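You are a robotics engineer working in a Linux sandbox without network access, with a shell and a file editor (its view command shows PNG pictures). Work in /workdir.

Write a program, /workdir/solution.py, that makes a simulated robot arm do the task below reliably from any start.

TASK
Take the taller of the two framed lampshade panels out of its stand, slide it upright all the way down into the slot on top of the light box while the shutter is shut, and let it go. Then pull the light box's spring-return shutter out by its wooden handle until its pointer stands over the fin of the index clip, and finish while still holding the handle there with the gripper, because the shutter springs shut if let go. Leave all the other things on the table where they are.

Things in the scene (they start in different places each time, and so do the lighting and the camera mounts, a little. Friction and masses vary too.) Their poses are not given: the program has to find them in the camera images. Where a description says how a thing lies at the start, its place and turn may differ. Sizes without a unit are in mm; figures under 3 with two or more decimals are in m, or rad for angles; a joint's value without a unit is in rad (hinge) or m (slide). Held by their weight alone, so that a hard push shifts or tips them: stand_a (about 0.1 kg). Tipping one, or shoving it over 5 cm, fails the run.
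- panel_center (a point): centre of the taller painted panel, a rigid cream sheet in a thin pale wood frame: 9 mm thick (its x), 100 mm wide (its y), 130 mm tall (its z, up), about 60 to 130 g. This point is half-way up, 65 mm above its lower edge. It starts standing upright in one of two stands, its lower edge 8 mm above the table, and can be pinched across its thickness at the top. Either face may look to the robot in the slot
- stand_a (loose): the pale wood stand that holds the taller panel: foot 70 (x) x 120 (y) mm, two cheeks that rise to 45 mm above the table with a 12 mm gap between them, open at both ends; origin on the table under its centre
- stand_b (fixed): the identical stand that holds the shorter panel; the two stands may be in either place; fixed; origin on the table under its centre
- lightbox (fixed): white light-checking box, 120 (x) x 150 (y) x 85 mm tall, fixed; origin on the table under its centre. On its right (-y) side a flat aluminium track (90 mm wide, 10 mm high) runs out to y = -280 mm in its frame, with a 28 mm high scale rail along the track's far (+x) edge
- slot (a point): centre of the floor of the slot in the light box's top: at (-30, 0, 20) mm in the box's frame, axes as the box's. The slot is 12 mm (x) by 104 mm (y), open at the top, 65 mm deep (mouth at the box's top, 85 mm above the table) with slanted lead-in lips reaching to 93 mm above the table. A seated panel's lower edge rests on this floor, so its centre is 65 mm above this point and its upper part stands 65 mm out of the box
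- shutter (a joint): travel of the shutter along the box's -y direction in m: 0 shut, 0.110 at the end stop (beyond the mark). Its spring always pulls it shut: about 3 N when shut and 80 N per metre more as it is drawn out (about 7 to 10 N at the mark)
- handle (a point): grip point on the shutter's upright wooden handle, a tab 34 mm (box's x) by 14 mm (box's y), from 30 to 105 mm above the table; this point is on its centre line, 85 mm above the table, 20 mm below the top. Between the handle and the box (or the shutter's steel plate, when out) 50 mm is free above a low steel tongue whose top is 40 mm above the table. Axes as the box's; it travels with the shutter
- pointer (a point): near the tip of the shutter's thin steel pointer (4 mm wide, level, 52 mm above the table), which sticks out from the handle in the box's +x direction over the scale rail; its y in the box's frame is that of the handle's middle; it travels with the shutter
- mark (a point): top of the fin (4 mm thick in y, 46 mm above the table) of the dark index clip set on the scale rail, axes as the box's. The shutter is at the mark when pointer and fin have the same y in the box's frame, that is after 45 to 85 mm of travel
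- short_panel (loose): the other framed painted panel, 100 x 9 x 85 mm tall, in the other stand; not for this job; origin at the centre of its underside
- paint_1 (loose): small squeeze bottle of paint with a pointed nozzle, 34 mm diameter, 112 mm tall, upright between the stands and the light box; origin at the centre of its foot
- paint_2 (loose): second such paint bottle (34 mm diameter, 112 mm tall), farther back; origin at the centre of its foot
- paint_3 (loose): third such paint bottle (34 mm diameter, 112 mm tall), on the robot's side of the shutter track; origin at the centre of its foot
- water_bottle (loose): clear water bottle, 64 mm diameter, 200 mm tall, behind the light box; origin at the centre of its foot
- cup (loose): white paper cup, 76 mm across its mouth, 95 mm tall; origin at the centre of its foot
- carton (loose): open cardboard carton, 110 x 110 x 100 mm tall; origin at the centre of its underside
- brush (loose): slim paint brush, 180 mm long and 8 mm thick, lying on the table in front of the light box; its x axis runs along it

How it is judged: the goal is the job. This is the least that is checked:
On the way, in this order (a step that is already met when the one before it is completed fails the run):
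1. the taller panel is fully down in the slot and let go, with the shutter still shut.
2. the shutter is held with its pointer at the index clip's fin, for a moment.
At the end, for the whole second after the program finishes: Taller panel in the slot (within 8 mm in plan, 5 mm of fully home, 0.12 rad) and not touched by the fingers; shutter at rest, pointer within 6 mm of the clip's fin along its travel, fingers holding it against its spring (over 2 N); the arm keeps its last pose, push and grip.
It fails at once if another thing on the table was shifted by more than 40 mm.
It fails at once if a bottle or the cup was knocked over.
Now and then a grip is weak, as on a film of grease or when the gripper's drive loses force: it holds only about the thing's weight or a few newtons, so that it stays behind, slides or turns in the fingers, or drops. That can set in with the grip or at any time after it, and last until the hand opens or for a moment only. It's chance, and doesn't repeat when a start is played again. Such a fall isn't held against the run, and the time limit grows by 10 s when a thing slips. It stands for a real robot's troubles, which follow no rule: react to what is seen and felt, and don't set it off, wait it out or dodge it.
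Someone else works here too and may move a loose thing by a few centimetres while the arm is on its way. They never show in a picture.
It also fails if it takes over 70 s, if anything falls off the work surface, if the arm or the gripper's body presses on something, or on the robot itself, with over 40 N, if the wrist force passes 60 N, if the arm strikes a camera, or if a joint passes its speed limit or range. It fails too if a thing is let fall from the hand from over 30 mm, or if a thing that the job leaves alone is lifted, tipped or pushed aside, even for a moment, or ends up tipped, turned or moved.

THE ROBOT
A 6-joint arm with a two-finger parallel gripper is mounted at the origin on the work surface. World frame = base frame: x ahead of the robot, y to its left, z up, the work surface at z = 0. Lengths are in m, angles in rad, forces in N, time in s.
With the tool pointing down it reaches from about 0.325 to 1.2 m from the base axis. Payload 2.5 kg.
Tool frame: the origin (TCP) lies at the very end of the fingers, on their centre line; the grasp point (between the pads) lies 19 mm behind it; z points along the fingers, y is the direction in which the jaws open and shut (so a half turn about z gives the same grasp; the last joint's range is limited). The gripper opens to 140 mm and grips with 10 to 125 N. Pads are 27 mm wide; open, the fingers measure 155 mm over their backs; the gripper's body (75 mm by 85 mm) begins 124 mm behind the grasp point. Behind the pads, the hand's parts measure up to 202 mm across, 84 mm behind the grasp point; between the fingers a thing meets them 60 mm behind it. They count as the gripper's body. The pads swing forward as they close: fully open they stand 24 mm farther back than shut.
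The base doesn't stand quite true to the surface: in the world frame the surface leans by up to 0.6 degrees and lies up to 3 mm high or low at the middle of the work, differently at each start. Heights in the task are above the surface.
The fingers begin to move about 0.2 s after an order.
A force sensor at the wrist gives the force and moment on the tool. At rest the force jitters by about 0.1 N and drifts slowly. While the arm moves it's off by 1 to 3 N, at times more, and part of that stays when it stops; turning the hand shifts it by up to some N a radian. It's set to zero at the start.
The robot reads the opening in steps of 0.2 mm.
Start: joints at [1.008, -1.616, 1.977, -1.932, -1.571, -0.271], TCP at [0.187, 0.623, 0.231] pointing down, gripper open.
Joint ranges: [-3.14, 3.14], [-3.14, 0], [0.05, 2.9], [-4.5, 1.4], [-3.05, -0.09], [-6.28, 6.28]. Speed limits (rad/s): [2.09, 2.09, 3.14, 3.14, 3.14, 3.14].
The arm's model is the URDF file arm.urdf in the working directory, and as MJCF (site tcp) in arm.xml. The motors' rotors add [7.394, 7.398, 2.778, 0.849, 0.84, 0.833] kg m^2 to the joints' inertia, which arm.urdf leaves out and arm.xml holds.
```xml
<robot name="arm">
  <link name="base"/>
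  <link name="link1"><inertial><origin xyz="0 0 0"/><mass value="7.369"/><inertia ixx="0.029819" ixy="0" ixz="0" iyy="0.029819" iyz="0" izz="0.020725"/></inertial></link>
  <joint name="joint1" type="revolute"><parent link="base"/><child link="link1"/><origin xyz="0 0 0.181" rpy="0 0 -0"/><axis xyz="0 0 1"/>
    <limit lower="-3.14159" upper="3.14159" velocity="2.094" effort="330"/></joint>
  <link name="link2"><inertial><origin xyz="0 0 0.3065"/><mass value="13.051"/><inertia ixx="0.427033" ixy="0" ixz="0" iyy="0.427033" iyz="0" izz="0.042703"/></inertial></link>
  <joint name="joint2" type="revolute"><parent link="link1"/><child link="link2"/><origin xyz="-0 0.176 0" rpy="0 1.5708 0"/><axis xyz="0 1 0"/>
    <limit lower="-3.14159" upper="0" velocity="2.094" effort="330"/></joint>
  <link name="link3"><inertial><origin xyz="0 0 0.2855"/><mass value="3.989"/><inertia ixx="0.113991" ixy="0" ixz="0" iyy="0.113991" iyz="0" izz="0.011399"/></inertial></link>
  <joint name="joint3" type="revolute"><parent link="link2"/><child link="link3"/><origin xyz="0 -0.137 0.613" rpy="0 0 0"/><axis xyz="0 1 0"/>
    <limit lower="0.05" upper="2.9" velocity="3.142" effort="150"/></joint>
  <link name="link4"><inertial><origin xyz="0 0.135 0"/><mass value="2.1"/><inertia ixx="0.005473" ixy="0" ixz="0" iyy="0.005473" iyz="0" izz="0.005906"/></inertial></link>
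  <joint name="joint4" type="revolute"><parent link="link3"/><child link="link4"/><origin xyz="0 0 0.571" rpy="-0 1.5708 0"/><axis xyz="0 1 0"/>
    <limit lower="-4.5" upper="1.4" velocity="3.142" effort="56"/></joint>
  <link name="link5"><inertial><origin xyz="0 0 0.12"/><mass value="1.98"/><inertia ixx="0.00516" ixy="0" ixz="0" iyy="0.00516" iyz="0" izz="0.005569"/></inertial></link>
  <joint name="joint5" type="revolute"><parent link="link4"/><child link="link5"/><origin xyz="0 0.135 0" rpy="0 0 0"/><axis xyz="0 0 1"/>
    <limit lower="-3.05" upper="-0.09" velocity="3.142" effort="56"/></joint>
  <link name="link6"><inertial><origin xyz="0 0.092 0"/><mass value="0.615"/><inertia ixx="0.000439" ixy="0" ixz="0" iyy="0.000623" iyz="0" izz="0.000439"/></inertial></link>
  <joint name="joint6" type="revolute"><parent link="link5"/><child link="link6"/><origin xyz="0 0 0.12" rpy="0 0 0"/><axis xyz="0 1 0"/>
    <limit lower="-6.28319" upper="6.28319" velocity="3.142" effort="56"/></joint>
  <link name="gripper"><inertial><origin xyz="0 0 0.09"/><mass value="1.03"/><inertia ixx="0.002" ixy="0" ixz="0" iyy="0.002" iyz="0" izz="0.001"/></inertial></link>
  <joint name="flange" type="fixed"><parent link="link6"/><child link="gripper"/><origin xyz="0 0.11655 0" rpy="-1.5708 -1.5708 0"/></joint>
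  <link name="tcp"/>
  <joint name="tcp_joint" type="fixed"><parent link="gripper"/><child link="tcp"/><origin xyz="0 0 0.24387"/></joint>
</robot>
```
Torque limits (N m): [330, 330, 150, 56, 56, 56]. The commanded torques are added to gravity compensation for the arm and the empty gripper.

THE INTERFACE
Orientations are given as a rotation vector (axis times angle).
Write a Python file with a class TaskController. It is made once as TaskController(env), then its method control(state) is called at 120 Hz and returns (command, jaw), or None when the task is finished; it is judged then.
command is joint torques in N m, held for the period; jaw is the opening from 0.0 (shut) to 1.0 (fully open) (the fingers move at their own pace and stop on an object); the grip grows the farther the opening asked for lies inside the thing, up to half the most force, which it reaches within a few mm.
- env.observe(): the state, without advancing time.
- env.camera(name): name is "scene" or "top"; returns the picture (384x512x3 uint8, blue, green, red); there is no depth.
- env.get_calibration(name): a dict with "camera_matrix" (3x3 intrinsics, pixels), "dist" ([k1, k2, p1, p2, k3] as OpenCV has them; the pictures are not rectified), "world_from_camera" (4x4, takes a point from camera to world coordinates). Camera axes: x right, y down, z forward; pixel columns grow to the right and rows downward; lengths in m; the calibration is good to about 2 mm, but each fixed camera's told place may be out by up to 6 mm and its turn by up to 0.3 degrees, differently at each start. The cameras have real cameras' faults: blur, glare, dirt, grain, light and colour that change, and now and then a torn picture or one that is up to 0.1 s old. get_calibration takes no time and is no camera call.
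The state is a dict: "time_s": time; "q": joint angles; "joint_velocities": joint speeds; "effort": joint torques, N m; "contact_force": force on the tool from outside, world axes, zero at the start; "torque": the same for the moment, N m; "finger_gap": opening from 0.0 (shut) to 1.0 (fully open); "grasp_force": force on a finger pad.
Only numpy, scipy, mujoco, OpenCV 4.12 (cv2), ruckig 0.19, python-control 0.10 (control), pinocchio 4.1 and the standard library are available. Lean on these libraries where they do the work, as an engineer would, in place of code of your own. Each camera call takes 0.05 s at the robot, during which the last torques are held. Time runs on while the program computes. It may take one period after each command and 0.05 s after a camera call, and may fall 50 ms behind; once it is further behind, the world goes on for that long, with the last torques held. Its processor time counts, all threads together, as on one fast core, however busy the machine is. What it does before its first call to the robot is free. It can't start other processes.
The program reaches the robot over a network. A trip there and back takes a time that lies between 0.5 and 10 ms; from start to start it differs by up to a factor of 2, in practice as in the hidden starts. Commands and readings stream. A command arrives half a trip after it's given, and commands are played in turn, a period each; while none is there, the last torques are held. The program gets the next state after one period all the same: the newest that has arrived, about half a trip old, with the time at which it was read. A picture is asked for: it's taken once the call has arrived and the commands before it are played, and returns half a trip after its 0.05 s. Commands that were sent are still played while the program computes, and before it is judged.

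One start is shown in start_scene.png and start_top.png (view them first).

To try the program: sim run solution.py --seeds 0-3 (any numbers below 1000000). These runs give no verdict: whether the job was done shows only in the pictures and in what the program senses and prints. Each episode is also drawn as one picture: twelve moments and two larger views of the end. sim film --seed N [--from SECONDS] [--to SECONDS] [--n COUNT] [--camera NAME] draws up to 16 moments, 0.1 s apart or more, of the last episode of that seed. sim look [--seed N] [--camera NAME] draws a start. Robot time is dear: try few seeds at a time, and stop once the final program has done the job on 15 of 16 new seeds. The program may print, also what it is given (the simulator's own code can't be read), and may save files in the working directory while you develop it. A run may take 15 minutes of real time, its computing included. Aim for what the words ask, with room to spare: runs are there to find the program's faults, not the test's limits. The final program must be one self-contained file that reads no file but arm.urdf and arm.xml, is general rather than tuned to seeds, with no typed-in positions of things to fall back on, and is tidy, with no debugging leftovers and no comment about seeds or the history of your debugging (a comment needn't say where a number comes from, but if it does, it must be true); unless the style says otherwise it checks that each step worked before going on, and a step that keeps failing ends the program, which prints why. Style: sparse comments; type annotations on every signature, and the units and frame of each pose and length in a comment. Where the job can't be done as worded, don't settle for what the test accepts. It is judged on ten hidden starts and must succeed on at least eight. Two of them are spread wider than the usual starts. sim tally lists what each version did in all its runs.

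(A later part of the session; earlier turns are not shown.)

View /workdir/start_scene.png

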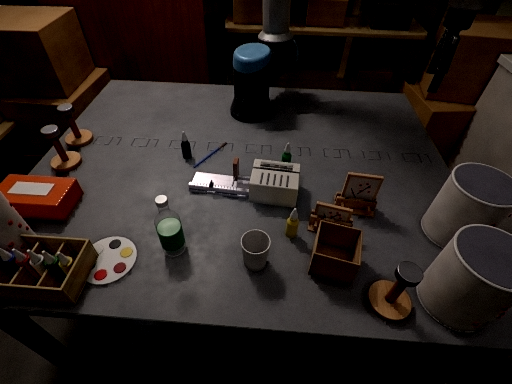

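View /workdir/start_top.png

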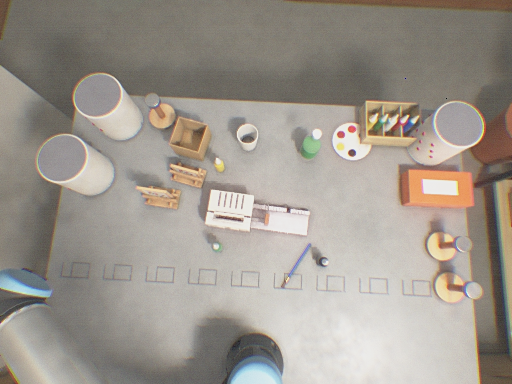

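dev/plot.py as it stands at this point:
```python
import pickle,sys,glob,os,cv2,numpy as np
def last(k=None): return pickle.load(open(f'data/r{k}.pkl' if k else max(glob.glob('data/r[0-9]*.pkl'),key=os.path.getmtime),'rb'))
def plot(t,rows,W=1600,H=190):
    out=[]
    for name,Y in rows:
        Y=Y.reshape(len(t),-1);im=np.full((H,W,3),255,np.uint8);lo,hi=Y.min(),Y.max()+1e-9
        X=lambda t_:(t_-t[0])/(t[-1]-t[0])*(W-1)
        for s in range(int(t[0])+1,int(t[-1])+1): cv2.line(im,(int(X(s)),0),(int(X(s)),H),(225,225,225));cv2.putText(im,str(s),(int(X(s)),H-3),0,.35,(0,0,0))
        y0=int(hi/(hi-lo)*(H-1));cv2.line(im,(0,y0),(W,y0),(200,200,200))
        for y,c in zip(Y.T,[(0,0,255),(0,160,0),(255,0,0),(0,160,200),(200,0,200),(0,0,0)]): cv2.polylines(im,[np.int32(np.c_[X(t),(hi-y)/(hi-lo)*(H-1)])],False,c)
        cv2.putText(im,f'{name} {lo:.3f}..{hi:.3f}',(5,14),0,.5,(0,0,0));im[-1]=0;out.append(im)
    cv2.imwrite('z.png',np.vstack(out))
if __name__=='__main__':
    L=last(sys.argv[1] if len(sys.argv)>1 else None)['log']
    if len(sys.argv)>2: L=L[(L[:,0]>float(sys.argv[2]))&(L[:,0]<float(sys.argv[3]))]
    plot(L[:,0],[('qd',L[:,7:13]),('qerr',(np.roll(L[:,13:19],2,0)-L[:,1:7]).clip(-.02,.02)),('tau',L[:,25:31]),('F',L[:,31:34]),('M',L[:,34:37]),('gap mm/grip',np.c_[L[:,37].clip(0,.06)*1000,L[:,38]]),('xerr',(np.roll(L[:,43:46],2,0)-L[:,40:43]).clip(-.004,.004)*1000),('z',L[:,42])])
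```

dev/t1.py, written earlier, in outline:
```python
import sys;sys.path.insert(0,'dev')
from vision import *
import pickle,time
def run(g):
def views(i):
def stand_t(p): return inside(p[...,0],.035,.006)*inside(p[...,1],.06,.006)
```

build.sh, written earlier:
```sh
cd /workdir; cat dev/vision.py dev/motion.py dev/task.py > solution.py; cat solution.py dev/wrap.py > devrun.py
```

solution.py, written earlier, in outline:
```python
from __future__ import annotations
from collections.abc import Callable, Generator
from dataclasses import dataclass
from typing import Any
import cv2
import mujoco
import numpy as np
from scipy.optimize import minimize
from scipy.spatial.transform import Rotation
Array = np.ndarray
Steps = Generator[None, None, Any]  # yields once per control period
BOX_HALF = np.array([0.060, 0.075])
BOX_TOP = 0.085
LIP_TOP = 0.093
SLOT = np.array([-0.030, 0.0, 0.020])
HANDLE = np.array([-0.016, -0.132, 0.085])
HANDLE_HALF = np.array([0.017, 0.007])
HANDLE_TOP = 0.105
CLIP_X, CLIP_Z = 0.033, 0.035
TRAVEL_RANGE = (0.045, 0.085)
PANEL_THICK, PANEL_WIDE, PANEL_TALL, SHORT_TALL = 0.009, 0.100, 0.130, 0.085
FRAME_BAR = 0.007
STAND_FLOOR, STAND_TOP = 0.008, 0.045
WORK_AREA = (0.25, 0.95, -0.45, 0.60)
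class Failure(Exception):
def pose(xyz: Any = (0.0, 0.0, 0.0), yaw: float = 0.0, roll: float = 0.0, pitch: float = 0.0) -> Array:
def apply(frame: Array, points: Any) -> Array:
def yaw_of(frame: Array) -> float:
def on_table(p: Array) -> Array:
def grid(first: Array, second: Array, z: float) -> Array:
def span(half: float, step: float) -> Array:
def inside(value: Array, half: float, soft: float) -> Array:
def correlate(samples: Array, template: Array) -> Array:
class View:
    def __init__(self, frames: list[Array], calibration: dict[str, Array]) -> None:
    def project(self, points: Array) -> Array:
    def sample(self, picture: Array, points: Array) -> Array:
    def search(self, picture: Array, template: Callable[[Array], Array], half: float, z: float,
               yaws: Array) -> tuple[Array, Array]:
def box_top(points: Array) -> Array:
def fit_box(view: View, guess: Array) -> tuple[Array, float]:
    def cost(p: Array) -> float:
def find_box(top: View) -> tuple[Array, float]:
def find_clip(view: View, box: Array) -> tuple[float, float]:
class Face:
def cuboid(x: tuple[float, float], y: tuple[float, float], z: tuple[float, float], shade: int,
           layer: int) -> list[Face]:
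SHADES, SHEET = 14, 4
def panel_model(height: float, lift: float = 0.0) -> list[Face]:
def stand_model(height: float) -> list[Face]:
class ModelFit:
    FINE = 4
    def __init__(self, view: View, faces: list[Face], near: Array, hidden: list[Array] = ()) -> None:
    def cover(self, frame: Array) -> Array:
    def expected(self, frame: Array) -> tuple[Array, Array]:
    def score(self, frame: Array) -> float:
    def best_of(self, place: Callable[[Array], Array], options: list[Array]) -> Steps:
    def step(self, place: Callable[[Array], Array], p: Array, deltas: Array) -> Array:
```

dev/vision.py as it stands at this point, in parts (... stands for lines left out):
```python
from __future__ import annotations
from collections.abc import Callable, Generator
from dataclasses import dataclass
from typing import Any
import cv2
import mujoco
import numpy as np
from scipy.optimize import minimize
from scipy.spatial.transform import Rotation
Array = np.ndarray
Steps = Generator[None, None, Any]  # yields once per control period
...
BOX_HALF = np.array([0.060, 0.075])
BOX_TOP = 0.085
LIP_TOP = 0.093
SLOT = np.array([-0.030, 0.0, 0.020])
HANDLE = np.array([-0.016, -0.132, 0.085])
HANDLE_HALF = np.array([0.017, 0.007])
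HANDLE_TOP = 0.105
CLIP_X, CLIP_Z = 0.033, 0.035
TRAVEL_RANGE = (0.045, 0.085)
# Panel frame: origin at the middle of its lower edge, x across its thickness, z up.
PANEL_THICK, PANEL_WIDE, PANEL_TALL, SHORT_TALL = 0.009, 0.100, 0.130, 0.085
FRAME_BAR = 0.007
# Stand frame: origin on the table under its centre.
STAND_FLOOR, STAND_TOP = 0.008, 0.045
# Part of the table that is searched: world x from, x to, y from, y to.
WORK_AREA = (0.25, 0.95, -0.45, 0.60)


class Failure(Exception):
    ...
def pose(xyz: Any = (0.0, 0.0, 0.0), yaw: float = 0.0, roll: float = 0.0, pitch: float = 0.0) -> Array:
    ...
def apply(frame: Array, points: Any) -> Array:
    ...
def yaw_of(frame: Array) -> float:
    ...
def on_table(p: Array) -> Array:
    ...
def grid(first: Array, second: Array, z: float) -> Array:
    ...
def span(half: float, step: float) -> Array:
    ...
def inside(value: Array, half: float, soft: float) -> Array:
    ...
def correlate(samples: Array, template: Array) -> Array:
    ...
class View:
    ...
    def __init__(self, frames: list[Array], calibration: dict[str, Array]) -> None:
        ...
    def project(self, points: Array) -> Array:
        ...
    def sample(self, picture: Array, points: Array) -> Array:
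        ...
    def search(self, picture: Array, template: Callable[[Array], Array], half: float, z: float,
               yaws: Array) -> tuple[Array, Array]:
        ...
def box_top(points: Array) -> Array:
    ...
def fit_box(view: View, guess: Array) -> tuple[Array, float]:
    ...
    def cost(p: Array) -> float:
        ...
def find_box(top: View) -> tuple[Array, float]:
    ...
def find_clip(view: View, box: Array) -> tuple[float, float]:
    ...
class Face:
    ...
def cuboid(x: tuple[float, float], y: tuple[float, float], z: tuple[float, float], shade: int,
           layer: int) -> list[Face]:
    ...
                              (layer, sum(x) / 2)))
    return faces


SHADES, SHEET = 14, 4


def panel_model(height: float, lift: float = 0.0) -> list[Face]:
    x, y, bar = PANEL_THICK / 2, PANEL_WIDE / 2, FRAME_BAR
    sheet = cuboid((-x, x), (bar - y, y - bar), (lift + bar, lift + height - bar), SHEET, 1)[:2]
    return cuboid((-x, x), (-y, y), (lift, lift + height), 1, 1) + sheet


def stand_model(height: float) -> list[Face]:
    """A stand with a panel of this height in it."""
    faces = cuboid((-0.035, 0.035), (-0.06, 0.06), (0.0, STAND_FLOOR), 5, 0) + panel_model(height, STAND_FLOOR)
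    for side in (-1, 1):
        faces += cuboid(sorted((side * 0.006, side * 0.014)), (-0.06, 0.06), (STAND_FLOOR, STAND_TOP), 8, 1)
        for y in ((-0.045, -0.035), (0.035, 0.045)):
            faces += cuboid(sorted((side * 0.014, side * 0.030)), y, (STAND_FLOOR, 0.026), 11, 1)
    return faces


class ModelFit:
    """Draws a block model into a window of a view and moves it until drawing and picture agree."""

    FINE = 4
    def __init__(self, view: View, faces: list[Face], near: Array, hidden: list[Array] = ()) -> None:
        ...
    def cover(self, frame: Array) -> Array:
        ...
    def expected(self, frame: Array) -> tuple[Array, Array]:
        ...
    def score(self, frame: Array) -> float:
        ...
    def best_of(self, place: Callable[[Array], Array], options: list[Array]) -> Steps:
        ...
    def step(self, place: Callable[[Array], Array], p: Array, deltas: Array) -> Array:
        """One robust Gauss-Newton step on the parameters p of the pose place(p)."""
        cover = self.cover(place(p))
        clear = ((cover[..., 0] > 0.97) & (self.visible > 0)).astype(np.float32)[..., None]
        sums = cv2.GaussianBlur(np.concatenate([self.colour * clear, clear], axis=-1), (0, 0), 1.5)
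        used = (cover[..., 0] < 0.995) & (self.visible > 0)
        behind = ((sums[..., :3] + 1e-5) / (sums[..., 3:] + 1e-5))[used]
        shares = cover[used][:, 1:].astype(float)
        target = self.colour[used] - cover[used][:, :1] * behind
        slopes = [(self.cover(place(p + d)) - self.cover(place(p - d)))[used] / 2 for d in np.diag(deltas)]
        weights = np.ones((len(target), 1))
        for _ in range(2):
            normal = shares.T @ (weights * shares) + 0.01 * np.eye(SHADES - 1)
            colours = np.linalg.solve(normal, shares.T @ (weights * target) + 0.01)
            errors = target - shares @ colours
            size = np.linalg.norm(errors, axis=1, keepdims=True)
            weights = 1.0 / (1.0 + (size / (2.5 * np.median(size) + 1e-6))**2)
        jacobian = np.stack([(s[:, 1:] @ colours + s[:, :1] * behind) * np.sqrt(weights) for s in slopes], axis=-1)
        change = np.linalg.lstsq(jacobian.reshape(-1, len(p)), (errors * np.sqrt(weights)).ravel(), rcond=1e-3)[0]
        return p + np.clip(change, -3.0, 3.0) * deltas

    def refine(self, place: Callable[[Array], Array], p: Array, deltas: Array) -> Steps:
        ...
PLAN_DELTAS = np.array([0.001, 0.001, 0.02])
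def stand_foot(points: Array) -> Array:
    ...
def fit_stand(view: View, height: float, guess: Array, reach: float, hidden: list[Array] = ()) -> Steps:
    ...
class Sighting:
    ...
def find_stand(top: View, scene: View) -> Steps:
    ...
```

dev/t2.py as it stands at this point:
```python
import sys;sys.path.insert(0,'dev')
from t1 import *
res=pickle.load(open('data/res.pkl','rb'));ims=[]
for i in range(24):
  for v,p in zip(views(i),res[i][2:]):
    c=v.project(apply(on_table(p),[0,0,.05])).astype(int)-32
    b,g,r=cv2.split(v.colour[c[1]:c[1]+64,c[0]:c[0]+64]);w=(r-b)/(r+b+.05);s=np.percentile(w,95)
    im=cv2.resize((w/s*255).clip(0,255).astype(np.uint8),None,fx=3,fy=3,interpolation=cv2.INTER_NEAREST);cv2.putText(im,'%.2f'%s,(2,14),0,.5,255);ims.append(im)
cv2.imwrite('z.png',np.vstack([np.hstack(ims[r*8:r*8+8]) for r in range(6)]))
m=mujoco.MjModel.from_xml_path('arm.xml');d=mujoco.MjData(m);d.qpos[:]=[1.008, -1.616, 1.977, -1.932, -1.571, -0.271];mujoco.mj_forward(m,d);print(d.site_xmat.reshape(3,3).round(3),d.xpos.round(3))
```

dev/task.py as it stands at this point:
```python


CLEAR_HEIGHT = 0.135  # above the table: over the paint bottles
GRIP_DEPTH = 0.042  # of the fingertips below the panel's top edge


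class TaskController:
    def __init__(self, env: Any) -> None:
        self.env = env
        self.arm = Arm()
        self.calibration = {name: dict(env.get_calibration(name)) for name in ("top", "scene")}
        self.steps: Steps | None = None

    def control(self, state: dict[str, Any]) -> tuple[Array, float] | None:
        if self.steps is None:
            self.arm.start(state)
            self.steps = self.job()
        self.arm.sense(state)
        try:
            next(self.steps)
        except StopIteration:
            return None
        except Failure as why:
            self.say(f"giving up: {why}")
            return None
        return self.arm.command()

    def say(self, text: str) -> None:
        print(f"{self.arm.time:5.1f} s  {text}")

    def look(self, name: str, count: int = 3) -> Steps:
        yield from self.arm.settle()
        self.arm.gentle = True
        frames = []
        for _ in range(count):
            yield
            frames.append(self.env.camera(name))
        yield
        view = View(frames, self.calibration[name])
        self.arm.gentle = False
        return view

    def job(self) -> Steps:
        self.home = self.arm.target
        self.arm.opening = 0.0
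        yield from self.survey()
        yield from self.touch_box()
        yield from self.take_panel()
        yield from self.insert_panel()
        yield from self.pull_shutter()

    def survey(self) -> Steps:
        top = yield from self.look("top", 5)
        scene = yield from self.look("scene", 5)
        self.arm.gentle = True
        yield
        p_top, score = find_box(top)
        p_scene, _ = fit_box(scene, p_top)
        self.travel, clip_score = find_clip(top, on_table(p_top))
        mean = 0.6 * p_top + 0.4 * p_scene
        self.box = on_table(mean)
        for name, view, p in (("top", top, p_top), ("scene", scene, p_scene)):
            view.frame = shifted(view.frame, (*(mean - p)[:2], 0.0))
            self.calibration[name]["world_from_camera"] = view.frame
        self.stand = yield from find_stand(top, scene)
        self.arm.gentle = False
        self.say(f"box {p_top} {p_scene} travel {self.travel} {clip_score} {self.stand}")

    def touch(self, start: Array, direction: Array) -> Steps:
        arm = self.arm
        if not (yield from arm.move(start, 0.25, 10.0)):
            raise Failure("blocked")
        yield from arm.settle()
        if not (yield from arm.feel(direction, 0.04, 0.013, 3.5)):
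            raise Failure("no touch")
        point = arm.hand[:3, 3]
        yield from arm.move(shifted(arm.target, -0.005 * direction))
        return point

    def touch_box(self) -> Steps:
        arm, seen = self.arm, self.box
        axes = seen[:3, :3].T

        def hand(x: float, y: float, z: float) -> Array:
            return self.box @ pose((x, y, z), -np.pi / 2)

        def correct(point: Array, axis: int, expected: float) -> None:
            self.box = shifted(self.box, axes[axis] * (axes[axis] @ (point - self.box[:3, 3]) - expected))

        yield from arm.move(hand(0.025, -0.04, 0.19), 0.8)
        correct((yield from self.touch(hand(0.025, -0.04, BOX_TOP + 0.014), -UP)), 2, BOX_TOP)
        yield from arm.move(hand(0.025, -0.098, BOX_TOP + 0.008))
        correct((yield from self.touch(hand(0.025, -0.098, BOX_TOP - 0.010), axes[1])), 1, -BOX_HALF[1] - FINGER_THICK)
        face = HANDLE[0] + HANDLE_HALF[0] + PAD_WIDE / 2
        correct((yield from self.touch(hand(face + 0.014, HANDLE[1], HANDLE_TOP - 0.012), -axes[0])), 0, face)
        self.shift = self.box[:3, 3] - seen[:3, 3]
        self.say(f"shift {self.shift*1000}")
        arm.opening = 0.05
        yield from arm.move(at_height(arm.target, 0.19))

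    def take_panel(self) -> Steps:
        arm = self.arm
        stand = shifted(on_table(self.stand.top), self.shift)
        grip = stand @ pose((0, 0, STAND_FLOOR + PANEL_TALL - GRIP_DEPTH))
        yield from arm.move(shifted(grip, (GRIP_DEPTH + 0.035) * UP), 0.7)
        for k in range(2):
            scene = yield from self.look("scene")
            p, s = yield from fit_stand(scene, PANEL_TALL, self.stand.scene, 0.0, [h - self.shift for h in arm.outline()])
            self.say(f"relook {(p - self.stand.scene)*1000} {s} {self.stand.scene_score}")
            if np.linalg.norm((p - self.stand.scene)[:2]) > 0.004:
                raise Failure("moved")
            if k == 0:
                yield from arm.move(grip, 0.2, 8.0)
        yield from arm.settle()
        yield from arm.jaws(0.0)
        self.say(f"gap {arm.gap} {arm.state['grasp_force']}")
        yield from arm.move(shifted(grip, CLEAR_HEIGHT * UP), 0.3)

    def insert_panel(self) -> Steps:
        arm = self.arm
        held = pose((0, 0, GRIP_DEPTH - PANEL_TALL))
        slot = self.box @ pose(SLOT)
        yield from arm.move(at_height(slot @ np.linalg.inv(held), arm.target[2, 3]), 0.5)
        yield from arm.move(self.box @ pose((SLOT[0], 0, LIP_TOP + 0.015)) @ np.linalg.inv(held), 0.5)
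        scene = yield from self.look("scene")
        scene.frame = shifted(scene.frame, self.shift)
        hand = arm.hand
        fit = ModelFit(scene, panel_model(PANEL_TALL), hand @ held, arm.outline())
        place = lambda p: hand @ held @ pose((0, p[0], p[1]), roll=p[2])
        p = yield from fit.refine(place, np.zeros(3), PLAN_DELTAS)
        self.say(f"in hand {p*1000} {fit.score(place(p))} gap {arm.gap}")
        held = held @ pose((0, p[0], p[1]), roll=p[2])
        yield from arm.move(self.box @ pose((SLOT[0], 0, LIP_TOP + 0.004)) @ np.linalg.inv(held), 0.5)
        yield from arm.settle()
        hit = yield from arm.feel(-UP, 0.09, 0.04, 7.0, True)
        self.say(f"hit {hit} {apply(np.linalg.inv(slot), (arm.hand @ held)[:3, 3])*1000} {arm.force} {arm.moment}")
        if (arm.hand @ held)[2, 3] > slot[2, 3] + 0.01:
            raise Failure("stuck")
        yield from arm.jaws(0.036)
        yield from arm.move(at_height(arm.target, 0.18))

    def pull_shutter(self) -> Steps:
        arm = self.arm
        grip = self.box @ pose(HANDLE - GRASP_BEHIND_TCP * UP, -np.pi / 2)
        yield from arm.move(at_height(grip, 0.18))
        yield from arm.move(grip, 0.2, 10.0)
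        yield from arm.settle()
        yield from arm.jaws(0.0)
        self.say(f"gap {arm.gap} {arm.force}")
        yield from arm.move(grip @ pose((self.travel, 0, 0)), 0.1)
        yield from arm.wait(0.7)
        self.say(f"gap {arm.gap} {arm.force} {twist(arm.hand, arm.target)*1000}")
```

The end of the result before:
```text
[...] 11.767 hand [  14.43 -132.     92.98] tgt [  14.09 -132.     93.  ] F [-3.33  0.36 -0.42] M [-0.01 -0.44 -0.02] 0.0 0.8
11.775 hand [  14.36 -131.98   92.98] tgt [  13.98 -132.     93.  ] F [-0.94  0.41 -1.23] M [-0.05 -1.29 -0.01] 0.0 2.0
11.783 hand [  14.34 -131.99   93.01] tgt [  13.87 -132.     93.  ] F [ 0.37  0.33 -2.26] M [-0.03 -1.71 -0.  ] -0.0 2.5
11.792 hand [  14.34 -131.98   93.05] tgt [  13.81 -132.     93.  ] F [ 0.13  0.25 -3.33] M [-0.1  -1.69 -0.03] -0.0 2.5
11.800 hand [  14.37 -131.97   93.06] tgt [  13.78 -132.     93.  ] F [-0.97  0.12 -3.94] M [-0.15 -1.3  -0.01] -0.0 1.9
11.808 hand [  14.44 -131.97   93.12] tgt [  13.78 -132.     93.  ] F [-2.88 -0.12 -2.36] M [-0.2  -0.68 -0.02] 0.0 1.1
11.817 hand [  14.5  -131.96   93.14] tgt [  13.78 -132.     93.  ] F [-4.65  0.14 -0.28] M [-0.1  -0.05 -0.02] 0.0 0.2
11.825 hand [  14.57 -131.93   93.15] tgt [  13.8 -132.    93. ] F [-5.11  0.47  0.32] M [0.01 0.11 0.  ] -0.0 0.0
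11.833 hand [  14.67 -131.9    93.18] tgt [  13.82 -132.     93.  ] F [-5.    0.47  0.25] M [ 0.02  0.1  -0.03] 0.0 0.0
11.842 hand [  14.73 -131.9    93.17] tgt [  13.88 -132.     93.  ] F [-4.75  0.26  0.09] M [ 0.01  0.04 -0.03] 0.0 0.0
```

```bash
cd /workdir; cat > dev/t3.py <<'E'
import sys;sys.path[:0]=['.','dev']
from plot import *
from solution import *
from t1 import run
np.set_printoptions(precision=2,suppress=True)
def box_model():
    f=cuboid((-.06,.06),(-.075,.075),(0,.085),1,0)
    for y in np.arange(-2,3)*.02: f+=cuboid((.005,.055),(y-.002,y+.002),(0,.085),3,1)[5:]
    f+=cuboid((-.0175,-.0145),(-.075,.075),(0,.085),4,1)[5:]
    for k,x in enumerate(((-.046,-.036),(-.036,-.024),(-.024,-.014))): f+=cuboid(x,(-.052,.052),(0,(.089,.085,.089)[k]),5+k,2)[5:]
    return f
def draw(v,fs,c):
    im=cv2.resize((np.sqrt(v.colour[c[1]:c[1]+100,c[0]:c[0]+80])*150).clip(0,255).astype(np.uint8),None,fx=8,fy=8,interpolation=cv2.INTER_CUBIC)
    for f,T in fs:
        for q in (v.project(apply(T,f.corners))-c+.5)*8-.5: cv2.polylines(im,[np.int32(q*16)],True,(255,0,0),shift=4)
    return im
if __name__=='__main__':
  ims=[]
  for k in sys.argv[1:]:
    d=last(k);B=d['vars']['box'];P=d['pics'][-3:];v=View([p[2] for p in P],d['vars']['calibration']['scene']);v.frame=shifted(v.frame,d['vars']['shift'])
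    a=Arm();a.hand=P[0][3];a.gap=P[0][4]
    held=pose((0,0,-.088));pl=lambda p:a.hand@held@pose((0,p[0],p[1]),roll=p[2]);f=ModelFit(v,panel_model(.13),pl(np.zeros(3)),a.outline());p=run(f.refine(pl,np.zeros(3),PLAN_DELTAS));print(p*1e3)
    pb=lambda p:B@on_table(p);g=ModelFit(v,box_model(),B);q=run(g.refine(pb,np.zeros(3),PLAN_DELTAS));print('box',q*1e3,[twist(B,x[3])[:3]*1e3 for x in P])
    ims.append(draw(v,[(f,pl(p)),(g,B)],v.project(apply(B,[-.03,0,.12])).astype(int)-(40,45)))
  cv2.imwrite('y.png',np.hstack(ims))
E
python dev/t3.py 31875 31796
```

View /workdir/y.png

```text
[-2.06 -2.79 -0.95]
box [ 1.09 -0.29  6.13] [array([-29.46,  -5.45, 195.8 ]), array([-29.43,  -5.42, 195.51]), array([-29.42,  -5.45, 195.04])]
[1.66 1.08 0.91]
box [ 0.37 -0.68 10.29] [array([-29.49,   4.88, 195.82]), array([-29.45,   4.9 , 195.56]), array([-29.44,   4.89, 195.02])]
```

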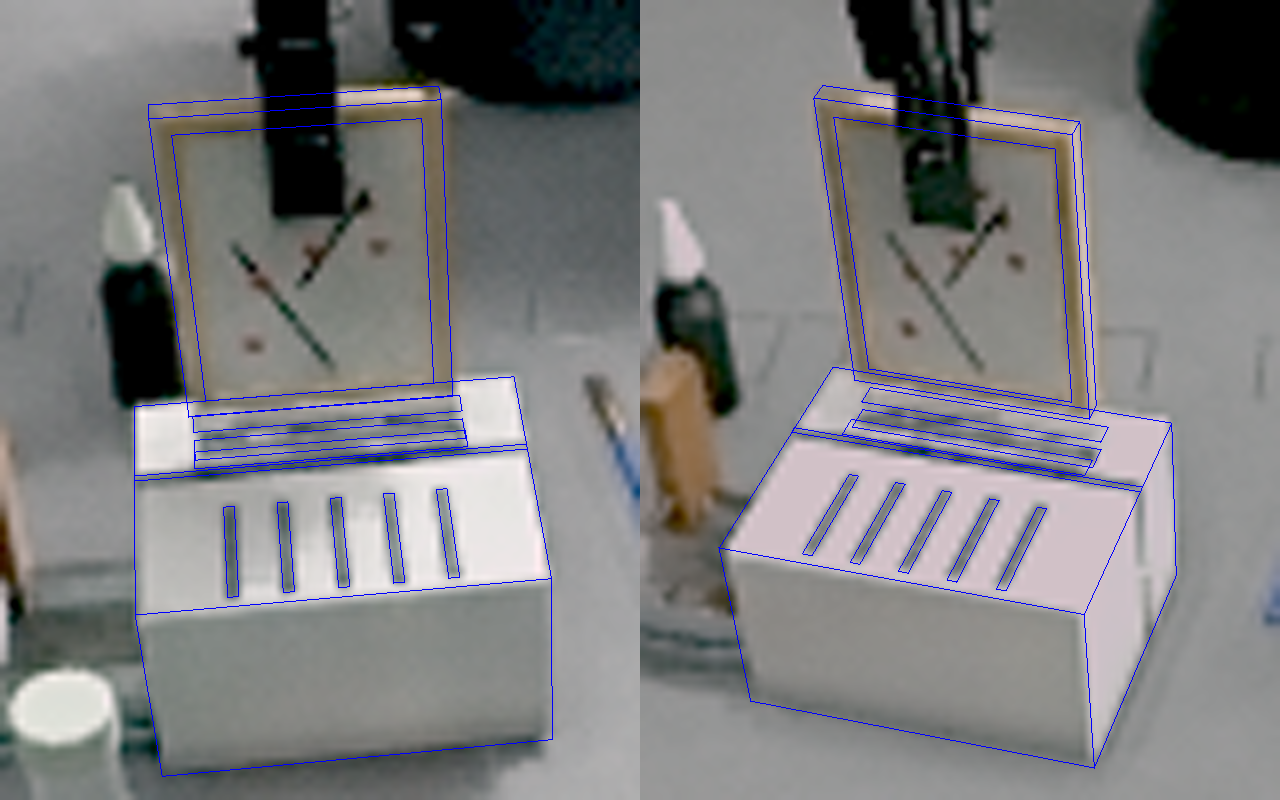

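```bash
cd /workdir; python - <<'E'
s=open('dev/vision.py').read()
a=s.index("def panel_model");b=s.index("def stand_model")
s=s[:a]+'''def panel_model(height: float, lift: float = 0.0) -> list[Face]:
    """The sheet, recessed between the two halves of its wooden frame."""
    x, y, bar, top = PANEL_THICK / 2, PANEL_WIDE / 2, FRAME_BAR, lift + height
    inner = (lift + bar, top - bar)
    faces = cuboid((-x, x), (-y, y), (lift, top), 1, 1)[2:]
    faces += cuboid((-SHEET_HALF, SHEET_HALF), (bar - y, y - bar), inner, SHEET, 1)[:2]
    for half in ((-x, -SHEET_HALF), (SHEET_HALF, x)):
        for ys, zs in (((-y, y), (lift, inner[0])), ((-y, bar - y), inner), ((y - bar, y), inner),
                       ((-y, y), (inner[1], top))):
            faces += cuboid(half, ys, zs, 1, 1)
    return faces + cuboid((-x, x), (-y, y), (lift, top), 1, 2)[5:]


'''+s[b:]
s=s.replace("FRAME_BAR = 0.007","FRAME_BAR, SHEET_HALF = 0.007, 0.0015")
s=s.replace("        jacobian = np.stack([(s","        self.err=np.mean(np.log(size**2+1e-4))\n        jacobian = np.stack([(s")
open('dev/vision.py','w').write(s)
E
sh dev/build.sh; cat > dev/t4.py <<'E'
import sys;sys.path[:0]=['.','dev']
import solution as S, pickle, numpy as np
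from t1 import run,views
res=pickle.load(open('data/res.pkl','rb'));V=[views(i)[1] for i in range(0,24,2)]
for bar in(.005,.006,.007,.008):
  o=[]
  for h in(.0005,.0015,.003,.0044):
    S.FRAME_BAR,S.SHEET_HALF=bar,h;e=[]
    for i,v in enumerate(V):
        p=res[2*i][3];f=S.ModelFit(v,S.stand_model(.13),S.on_table(p));run(f.refine(S.on_table,p,S.PLAN_DELTAS));e.append(f.err)
    o.append(np.mean(e))
  print(bar,np.round(o,3))
E
python dev/t4.py; python dev/t3.py 31875 31796
```

```text
0.005 [-4.767 -4.768 -4.772 -4.778]
0.006 [-4.814 -4.819 -4.826 -4.828]
0.007 [-4.842 -4.849 -4.856 -4.861]
0.008 [-4.846 -4.853 -4.865 -4.87 ]
[ -2.58  -2.06 -16.85]
box [ 1.09 -0.29  6.13] [array([-29.46,  -5.45, 195.8 ]), array([-29.43,  -5.42, 195.51]), array([-29.42,  -5.45, 195.04])]
[1.84 1.92 2.05]
box [ 0.37 -0.68 10.29] [array([-29.49,   4.88, 195.82]), array([-29.45,   4.9 , 195.56]), array([-29.44,   4.89, 195.02])]
```

```bash
cd /workdir; python - <<'E'
s=open('dev/vision.py').read()
a=s.index("def panel_model");b=s.index("def stand_model")
s=s[:a]+'''def panel_model(height: float, lift: float = 0.0) -> list[Face]:
    x, y, bar = PANEL_THICK / 2, PANEL_WIDE / 2, FRAME_BAR
    sheet = cuboid((-x, x), (bar - y, y - bar), (lift + bar, lift + height - bar), SHEET, 1)[:2]
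    return cuboid((-x, x), (-y, y), (lift, lift + height), 1, 1) + sheet


'''+s[b:]
s=s.replace("FRAME_BAR, SHEET_HALF = 0.007, 0.0015","FRAME_BAR = 0.0075").replace("        self.err=np.mean(np.log(size**2+1e-4))\n","")
open('dev/vision.py','w').write(s)
E
cat > dev/task.py <<'E'


# Heights above the table, m.
CLEAR_HEIGHT = 0.135  # for the carried panel's lower edge: over the paint bottles
TRAVEL_HEIGHT = 0.185  # for the empty fingertips: over the panels
GRIP_DEPTH = 0.042  # of the fingertips below the panel's top edge
WEAK_GRIP = 25.0  # N on a pad


class Retry(Exception):
    """A step did not work and can be tried again."""


class TaskController:
    def __init__(self, env: Any) -> None:
        self.env = env
        self.arm = Arm()
        self.calibration = {name: dict(env.get_calibration(name)) for name in ("top", "scene")}
        self.steps: Steps | None = None

    def control(self, state: dict[str, Any]) -> tuple[Array, float] | None:
        if self.steps is None:
            self.arm.start(state)
            self.steps = self.job()
        self.arm.sense(state)
        try:
            next(self.steps)
        except StopIteration:
            return None
        except Failure as why:
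            self.say(f"giving up: {why}")
            return None
        return self.arm.command()

    def say(self, text: str) -> None:
        print(f"{self.arm.time:5.1f} s  {text}")

    def job(self) -> Steps:
        self.home = self.arm.target
        self.arm.opening = 0.0
        yield from self.survey()
        yield from self.touch_box()
        for k in range(3):
            try:
                yield from self.take_panel()
                yield from self.insert_panel()
                break
            except Retry as why:
                self.say(f"retry {why}")
                yield from self.arm.jaws(0.05)
                yield from self.arm.move(at_height(self.arm.target, self.home[2, 3]))
                yield from self.arm.move(self.home, 0.7)
                top = yield from self.look("top", 3)
                scene = yield from self.look("scene", 3)
                self.stand = yield from find_stand(top, scene)
                self.say(f"{self.stand}")
                if self.stand is None:
                    raise Failure("lost")
        yield from self.pull_shutter()

    def look(self, name: str, count: int = 3) -> Steps:
        yield from self.arm.settle()
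        self.arm.gentle = True
        frames = []
        for _ in range(count):
            yield
            frames.append(self.env.camera(name))
        yield
        view = View(frames, self.calibration[name])
        self.arm.gentle = False
        return view

    def shift_camera(self, name: str, offset: Array) -> None:
        calibration = self.calibration[name]
        calibration["world_from_camera"] = shifted(calibration["world_from_camera"], offset)

    def survey(self) -> Steps:
        top = yield from self.look("top", 5)
        scene = yield from self.look("scene", 5)
        self.arm.gentle = True
        yield
        p_top, score = find_box(top)
        p_scene, _ = fit_box(scene, p_top)
        self.travel, clip_score = find_clip(top, on_table(p_top))
        mean = 0.6 * p_top + 0.4 * p_scene
        self.box = on_table(mean)
        for name, view, p in (("top", top, p_top), ("scene", scene, p_scene)):
            self.shift_camera(name, np.append((mean - p)[:2], 0.0))
            view.frame = self.calibration[name]["world_from_camera"]
        self.stand = yield from find_stand(top, scene)
        self.arm.gentle = False
        self.say(f"box {p_top} {p_scene} travel {self.travel} {clip_score} {self.stand}")

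    def touch(self, start: Array, direction: Array) -> Steps:
        arm = self.arm
        if not (yield from arm.move(start, 0.25, 10.0)):
            raise Failure("blocked")
        yield from arm.settle()
        if not (yield from arm.feel(direction, 0.04, 0.013, 3.5)):
            raise Failure("no touch")
        point = arm.hand[:3, 3]
        yield from arm.move(shifted(arm.target, -0.005 * direction))
        return point

    def touch_box(self) -> Steps:
        arm, seen = self.arm, self.box
        axes = seen[:3, :3].T

        def hand(x: float, y: float, z: float) -> Array:
            return self.box @ pose((x, y, z), -np.pi / 2)

        def correct(point: Array, axis: int, expected: float) -> None:
            self.box = shifted(self.box, axes[axis] * (axes[axis] @ (point - self.box[:3, 3]) - expected))

        yield from arm.move(hand(0.025, -0.04, TRAVEL_HEIGHT), 0.8)
        correct((yield from self.touch(hand(0.025, -0.04, BOX_TOP + 0.012), -UP)), 2, BOX_TOP)
        yield from arm.move(hand(0.025, -0.098, BOX_TOP + 0.008))
        correct((yield from self.touch(hand(0.025, -0.098, BOX_TOP - 0.010), axes[1])), 1, -BOX_HALF[1] - FINGER_THICK)
        face = HANDLE[0] + HANDLE_HALF[0] + PAD_WIDE / 2
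        yield from arm.move(hand(face + 0.016, -0.098, HANDLE_TOP - 0.012))
        correct((yield from self.touch(hand(face + 0.016, HANDLE[1], HANDLE_TOP - 0.012), -axes[0])), 0, face)
        self.shift = self.box[:3, 3] - seen[:3, 3]
        self.say(f"shift {self.shift*1000}")
        yield from arm.move(at_height(arm.target, TRAVEL_HEIGHT))

    def take_panel(self) -> Steps:
        arm = self.arm
        arm.opening = 0.045
        stand = shifted(on_table(self.stand.top), self.shift)
        grip = stand @ pose((0, 0, STAND_FLOOR + PANEL_TALL - GRIP_DEPTH))
        yield from arm.move(shifted(grip, (GRIP_DEPTH + 0.035) * UP), 0.7)
        for k in range(2):
            scene = yield from self.look("scene")
            p, s = yield from fit_stand(scene, PANEL_TALL, self.stand.scene, 0.0, [h - self.shift for h in arm.outline()])
            self.say(f"relook {(p - self.stand.scene)*1000} {s:.2f} {self.stand.scene_score:.2f}")
            if np.linalg.norm((p - self.stand.scene)[:2]) > 0.004 or s < self.stand.scene_score - 0.2:
                raise Retry("moved")
            if k == 0:
                yield from arm.move(grip, 0.2, 8.0)
        yield from arm.jaws(0.0)
        self.say(f"gap {arm.gap} {arm.state['grasp_force']:.1f}")
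        yield from arm.move(shifted(grip, 0.025 * UP), 0.3)
        scene = yield from self.look("scene")
        yield from arm.move(shifted(grip, CLEAR_HEIGHT * UP), 0.3)
        if arm.gap < 0.004:
            raise Retry("empty")

    def insert_panel(self) -> Steps:
        arm = self.arm
        held = pose((0, 0, GRIP_DEPTH - PANEL_TALL))
        slot = self.box @ pose(SLOT)
        yield from arm.move(at_height(slot @ np.linalg.inv(held), arm.target[2, 3]), 0.5)
        if arm.gap < 0.004:
            raise Retry("empty")
        yield from arm.move(self.box @ pose((SLOT[0], 0, LIP_TOP + 0.025)) @ np.linalg.inv(held), 0.5)
        scene = yield from self.look("scene")
        scene.frame = shifted(scene.frame, self.shift)
        hand = arm.hand
        fit = ModelFit(scene, panel_model(PANEL_TALL), hand @ held, arm.outline())
        place = lambda p: hand @ held @ pose((0, p[0], p[1]), roll=p[2])
        p = yield from fit.refine(place, np.zeros(3), PLAN_DELTAS)
        self.say(f"in hand {p*1000} {fit.score(place(p)):.2f} gap {arm.gap}")
        held = held @ pose((0, p[0], p[1]), roll=p[2])
        for dy in (0.0, 0.003, -0.003, 0.006, -0.006):
            yield from arm.move(self.box @ pose((SLOT[0], dy, LIP_TOP + 0.001)) @ np.linalg.inv(held), 0.5)
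            yield from arm.settle()
            hit = yield from arm.feel(-UP, 0.018, 0.018, 5.0, True)
            self.say(f"hit {hit} {apply(np.linalg.inv(slot), (arm.hand @ held)[:3, 3])*1000}")
            if not hit:
                break
        else:
            raise Failure("stuck")
        yield from arm.feel(-UP, 0.047, 0.05, 8.0, True)
        yield from self.truth(held, slot)
        hit = yield from arm.feel(-UP, 0.02, 0.013, 5.0, True)
        self.say(f"floor {hit} {apply(np.linalg.inv(slot), (arm.hand @ held)[:3, 3])*1000}")
        yield from self.look("scene")
        yield from arm.jaws(0.036)
        yield from arm.move(at_height(arm.target, TRAVEL_HEIGHT))

    def truth(self, held, slot):
        arm = self.arm; t = arm.target; o = []
        for ax in (0, 1):
            for sg in (1, -1):
                yield from arm.settle()
                h = yield from arm.feel(sg * slot[:3, ax], 0.006, 0.006, 1.5)
                o.append(apply(np.linalg.inv(slot), (arm.hand @ held)[:3, 3])[ax] * 1000 if h else np.nan)
                yield from arm.move(t)
        self.walls = np.array(o); self.held = held
        self.say(f"walls {self.walls} centre {self.walls.reshape(2,2).mean(1)}")

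    def pull_shutter(self) -> Steps:
        arm = self.arm
        grip = self.box @ pose(HANDLE - GRASP_BEHIND_TCP * UP, -np.pi / 2)
        yield from arm.move(at_height(grip, arm.target[2, 3]))
        yield from self.look("scene")
        yield from arm.move(grip, 0.2, 10.0)
        yield from arm.settle()
        f0 = arm.force
        yield from arm.jaws(0.0)
        self.say(f"gap {arm.gap} {(arm.force-f0) @ self.box[:3,:3]} {twist(arm.hand, arm.target)[:3]*1000}")
        yield from arm.move(grip @ pose((self.travel, 0, 0)), 0.08)
        yield from arm.wait(1.0)
        self.say(f"gap {arm.gap} {(arm.force-f0) @ self.box[:3,:3]} {twist(arm.hand, arm.target)[:3]*1000}")
E
sed -i 's/>30/>45/g' dev/wrap.py; sh dev/build.sh; sim run devrun.py --seeds 0-7 | grep -v drawn
```

```text
seed 0: ran (39.8 s, 0.1 s of it while the program computed)
  peaks (forces smoothed over 0.04 s; joint_speed as a share of its limit): {'wrist_N': 11.9, 'joint_speed': 0.76}
  printed:
      2.9 s  box [ 0.522 -0.106 -0.201] [ 0.506 -0.11  -0.199] travel 0.046250000000000006 0.9567558992919282 Sighting(top=array([0.564, 0.373, 0.206]), scene=array([0.561, 0.378, 0.207]), scene_score=0.8591398596763611)
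     12.8 s  shift [2.881 0.461 1.678]
     16.5 s  relook [ 1.41  -0.519  8.462] 0.88 0.86
     18.0 s  relook [ 2.23  -0.612 10.825] 0.88 0.86
     18.5 s  gap 0.007476 61.4
     22.7 s  in hand [ 1.478  4.072 15.438] 0.65 gap 0.007476
     24.5 s  hit False [-0.042  0.022 55.626]
     29.3 s  walls [ 1.874 -0.592  2.664 -0.774] centre [0.641 0.945]
     29.8 s  floor True [ 1.181 -0.787  2.27 ]
     36.2 s  gap 0.012282 [0.05 2.89 4.79] [-0.289 -1.623 -0.14 ]
     38.3 s  gap 0.012282 [0.956 6.923 4.211] [-0.309 -0.073  0.086]
    log 32639
seed 1: ran (39.12 s, 0.12 s of it while the program computed)
  peaks (forces smoothed over 0.04 s; joint_speed as a share of its limit): {'wrist_N': 17.75, 'joint_speed': 0.74}
  printed:
      2.8 s  box [ 0.495 -0.051  0.176] [ 0.507 -0.06   0.181] travel 0.06400000000000003 0.979364043739671 Sighting(top=array([0.608, 0.259, 0.181]), scene=array([0.606, 0.254, 0.169]), scene_score=0.48430153727531433)
     12.3 s  shift [ 1.021 -6.099  0.175]
     15.5 s  relook [ 0.006 -0.043 16.908] 0.55 0.48
     17.0 s  relook [ 1.499 -0.16  17.163] 0.53 0.48
     17.5 s  gap 0.007298 61.6
     21.3 s  in hand [-1.851 -2.692 -4.729] 0.76 gap 0.007298
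     22.9 s  hit False [ 0.021  0.025 55.654]
     28.0 s  walls [ 2.646 -0.339  0.81  -3.285] centre [ 1.153 -1.237]
     28.7 s  floor True [ 0.596 -0.291 -0.882]
     35.1 s  gap 0.012282 [-1.706  3.164  6.026] [ 0.229 -1.292 -0.069]
     37.6 s  gap 0.012282 [-1.387  8.374  9.253] [-0.13   0.016 -0.007]
    log 31875
seed 2: ran (40.43 s, 0.13 s of it while the program computed)
  peaks (forces smoothed over 0.04 s; joint_speed as a share of its limit): {'wrist_N': 11.41, 'joint_speed': 0.78}
  printed:
      2.5 s  box [ 0.474 -0.108 -0.173] [ 0.473 -0.104 -0.165] travel 0.05375000000000001 0.9074047241453921 Sighting(top=array([0.529, 0.251, 0.293]), scene=array([0.524, 0.25 , 0.309]), scene_score=0.8605939149856567)
     12.9 s  shift [-5.897 -2.964 -1.989]
     16.6 s  relook [0.328 0.053 2.956] 0.87 0.86
     18.1 s  relook [0.269 0.14  8.64 ] 0.86 0.86
     18.6 s  gap 0.007476 62.4
     22.4 s  in hand [2.026 0.268 8.666] 0.78 gap 0.007476
     24.1 s  hit False [-0.02  -0.021 55.674]
     29.4 s  walls [ 1.435 -1.217  0.753 -3.109] centre [ 0.109 -1.178]
     30.2 s  floor True [ 1.098 -0.638 -1.688]
     36.6 s  gap 0.012282 [-0.7    2.065  5.832] [-0.241 -1.54  -0.085]
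     38.9 s  gap 0.012282 [2.319 7.474 1.861] [-0.366 -0.325  0.24 ]
    log 31796
seed 3: ran (40.16 s, 0.09 s of it while the program computed)
  peaks (forces smoothed over 0.04 s; joint_speed as a share of its limit): {'wrist_N': 14.37, 'joint_speed': 0.74}
  printed:
      2.6 s  box [ 0.496 -0.055 -0.014] [ 0.502 -0.05  -0.006] travel 0.055250000000000014 0.9592951573823326 Sighting(top=array([0.486, 0.212, 0.122]), scene=array([0.485, 0.214, 0.084]), scene_score=0.7228254079818726)
     13.2 s  shift [-4.215  1.245 -3.101]
     16.5 s  relook [ 0.346 -0.159  0.911] 0.72 0.72
     18.0 s  relook [0.877 0.051 6.231] 0.71 0.72
     18.5 s  gap 0.007476 62.6
     22.2 s  in hand [ 3.123 -0.813  2.464] 0.53 gap 0.007476
     23.9 s  hit False [-0.067 -0.005 55.617]
     29.2 s  walls [ 1.775 -0.945  0.78  -3.275] centre [ 0.415 -1.247]
     29.8 s  floor True [ 0.511 -0.46  -1.288]
     36.3 s  gap 0.012282 [-0.445  3.378  5.342] [ 0.043 -1.457 -0.054]
     38.6 s  gap 0.012282 [-0.935  7.485  6.614] [-0.169 -0.083  0.069]
    log 32104
seed 4: ran (27.59 s, 0.11 s of it while the program computed)
  peaks (forces smoothed over 0.04 s; joint_speed as a share of its limit): {'wrist_N': 10.54, 'joint_speed': 0.7}
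  printed:
      2.7 s  box [ 0.573 -0.009 -0.172] [ 0.569 -0.009 -0.171] travel 0.06700000000000003 0.963263346883511 Sighting(top=array([0.453, 0.388, 0.122]), scene=array([0.447, 0.394, 0.12 ]), scene_score=0.8779981136322021)
     11.9 s  shift [7.365 0.703 2.916]
     15.4 s  relook [ 0.274 -0.025 -0.57 ] 0.89 0.88
     16.9 s  relook [ 0.762 -0.694  5.607] 0.88 0.88
     17.4 s  gap 0.007476 62.5
     21.4 s  in hand [ 3.225  2.791 -4.271] 0.83 gap 0.007476
     22.5 s  hit True [ 0.704  0.067 68.316]
     23.4 s  hit True [ 0.714  3.066 68.35 ]
     24.3 s  hit True [ 0.728 -2.953 68.353]
     25.2 s  hit True [ 0.692  6.123 68.305]
     26.1 s  hit True [ 0.75  -6.039 68.52 ]
     26.1 s  giving up: stuck
    log 31691
seed 5: ran (39.37 s, 0.1 s of it while the program computed)
  peaks (forces smoothed over 0.04 s; joint_speed as a share of its limit): {'wrist_N': 10.73, 'joint_speed': 0.68}
  printed:
      2.6 s  box [ 0.626  0.012 -0.097] [ 0.629  0.01  -0.081] travel 0.06625000000000003 0.9758593338858569 Sighting(top=array([0.525, 0.23 , 0.308]), scene=array([0.522, 0.229, 0.331]), scene_score=0.7726047039031982)
     12.5 s  shift [ 1.267  0.594 -1.432]
     16.0 s  relook [ 0.035  0.007 -0.747] 0.78 0.77
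     17.5 s  relook [ 0.018  1.035 -2.226] 0.80 0.77
     18.0 s  gap 0.007476 61.7
     21.5 s  in hand [1.07  3.117 0.785] 0.76 gap 0.007476
     23.2 s  hit False [-0.031  0.021 55.647]
     28.4 s  walls [ 1.839 -0.946  2.078 -1.943] centre [0.446 0.068]
     28.8 s  floor True [ 0.669 -0.294  1.614]
     35.3 s  gap 0.012282 [-0.493  2.71   4.707] [-0.153 -1.561 -0.146]
     37.8 s  gap 0.012282 [ 4.827  8.547 -3.771] [-0.269 -0.297  0.309]
    log 31886
seed 6: ran (38.28 s, 0.12 s of it while the program computed)
  peaks (forces smoothed over 0.04 s; joint_speed as a share of its limit): {'wrist_N': 17.07, 'joint_speed': 0.68}
  printed:
      2.6 s  box [ 0.65   0.005 -0.048] [ 0.651  0.006 -0.05 ] travel 0.05775000000000002 0.9681068832546972 Sighting(top=array([ 0.613,  0.24 , -0.189]), scene=array([ 0.611,  0.24 , -0.197]), scene_score=0.5123120546340942)
     12.3 s  shift [0.688 0.618 1.504]
     15.4 s  relook [ 0.184 -0.143 -7.16 ] 0.51 0.51
     16.8 s  relook [ 0.507 -0.114 -8.224] 0.51 0.51
     17.3 s  gap 0.007476 61.8
     20.9 s  in hand [-1.656  2.781 -0.273] 0.76 gap 0.007476
     22.6 s  hit False [ 0.006 -0.004 55.628]
     27.6 s  walls [ 2.82  -0.169  2.87  -1.159] centre [1.326 0.855]
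     27.9 s  floor True [ 0.579 -0.55   2.8  ]
     34.4 s  gap 0.012282 [1.003 3.491 3.496] [-0.139 -1.854 -0.139]
     36.7 s  gap 0.012282 [-2.933  8.297  7.242] [-0.013  0.065 -0.042]
    log 35443
seed 7: ran (38.58 s, 0.11 s of it while the program computed)
  peaks (forces smoothed over 0.04 s; joint_speed as a share of its limit): {'wrist_N': 11.24, 'joint_speed': 0.68}
  printed:
      2.7 s  box [ 0.63   0.029 -0.109] [ 0.626  0.032 -0.109] travel 0.04750000000000001 0.9638498010554329 Sighting(top=array([ 0.528,  0.278, -0.212]), scene=array([ 0.529,  0.281, -0.223]), scene_score=0.7806366682052612)
     12.3 s  shift [ 1.039 -0.018  1.448]
     15.4 s  relook [ 0.722 -0.44  -5.213] 0.76 0.78
     17.0 s  relook [ 1.458 -0.76  -8.921] 0.78 0.78
     17.5 s  gap 0.007476 61.5
     21.1 s  in hand [ 4.43   0.978 14.574] 0.74 gap 0.007476
     22.8 s  hit False [-0.014  0.065 55.662]
     27.9 s  walls [ 2.264 -0.748  2.133 -1.407] centre [0.758 0.363]
     28.5 s  floor True [ 1.304 -0.321  0.116]
     34.9 s  gap 0.012282 [0.713 2.825 2.932] [-0.221 -1.864 -0.158]
     37.0 s  gap 0.012282 [-0.092  6.805  0.957] [ 0.05  -0.182  0.23 ]
    log 29986
8 run
```

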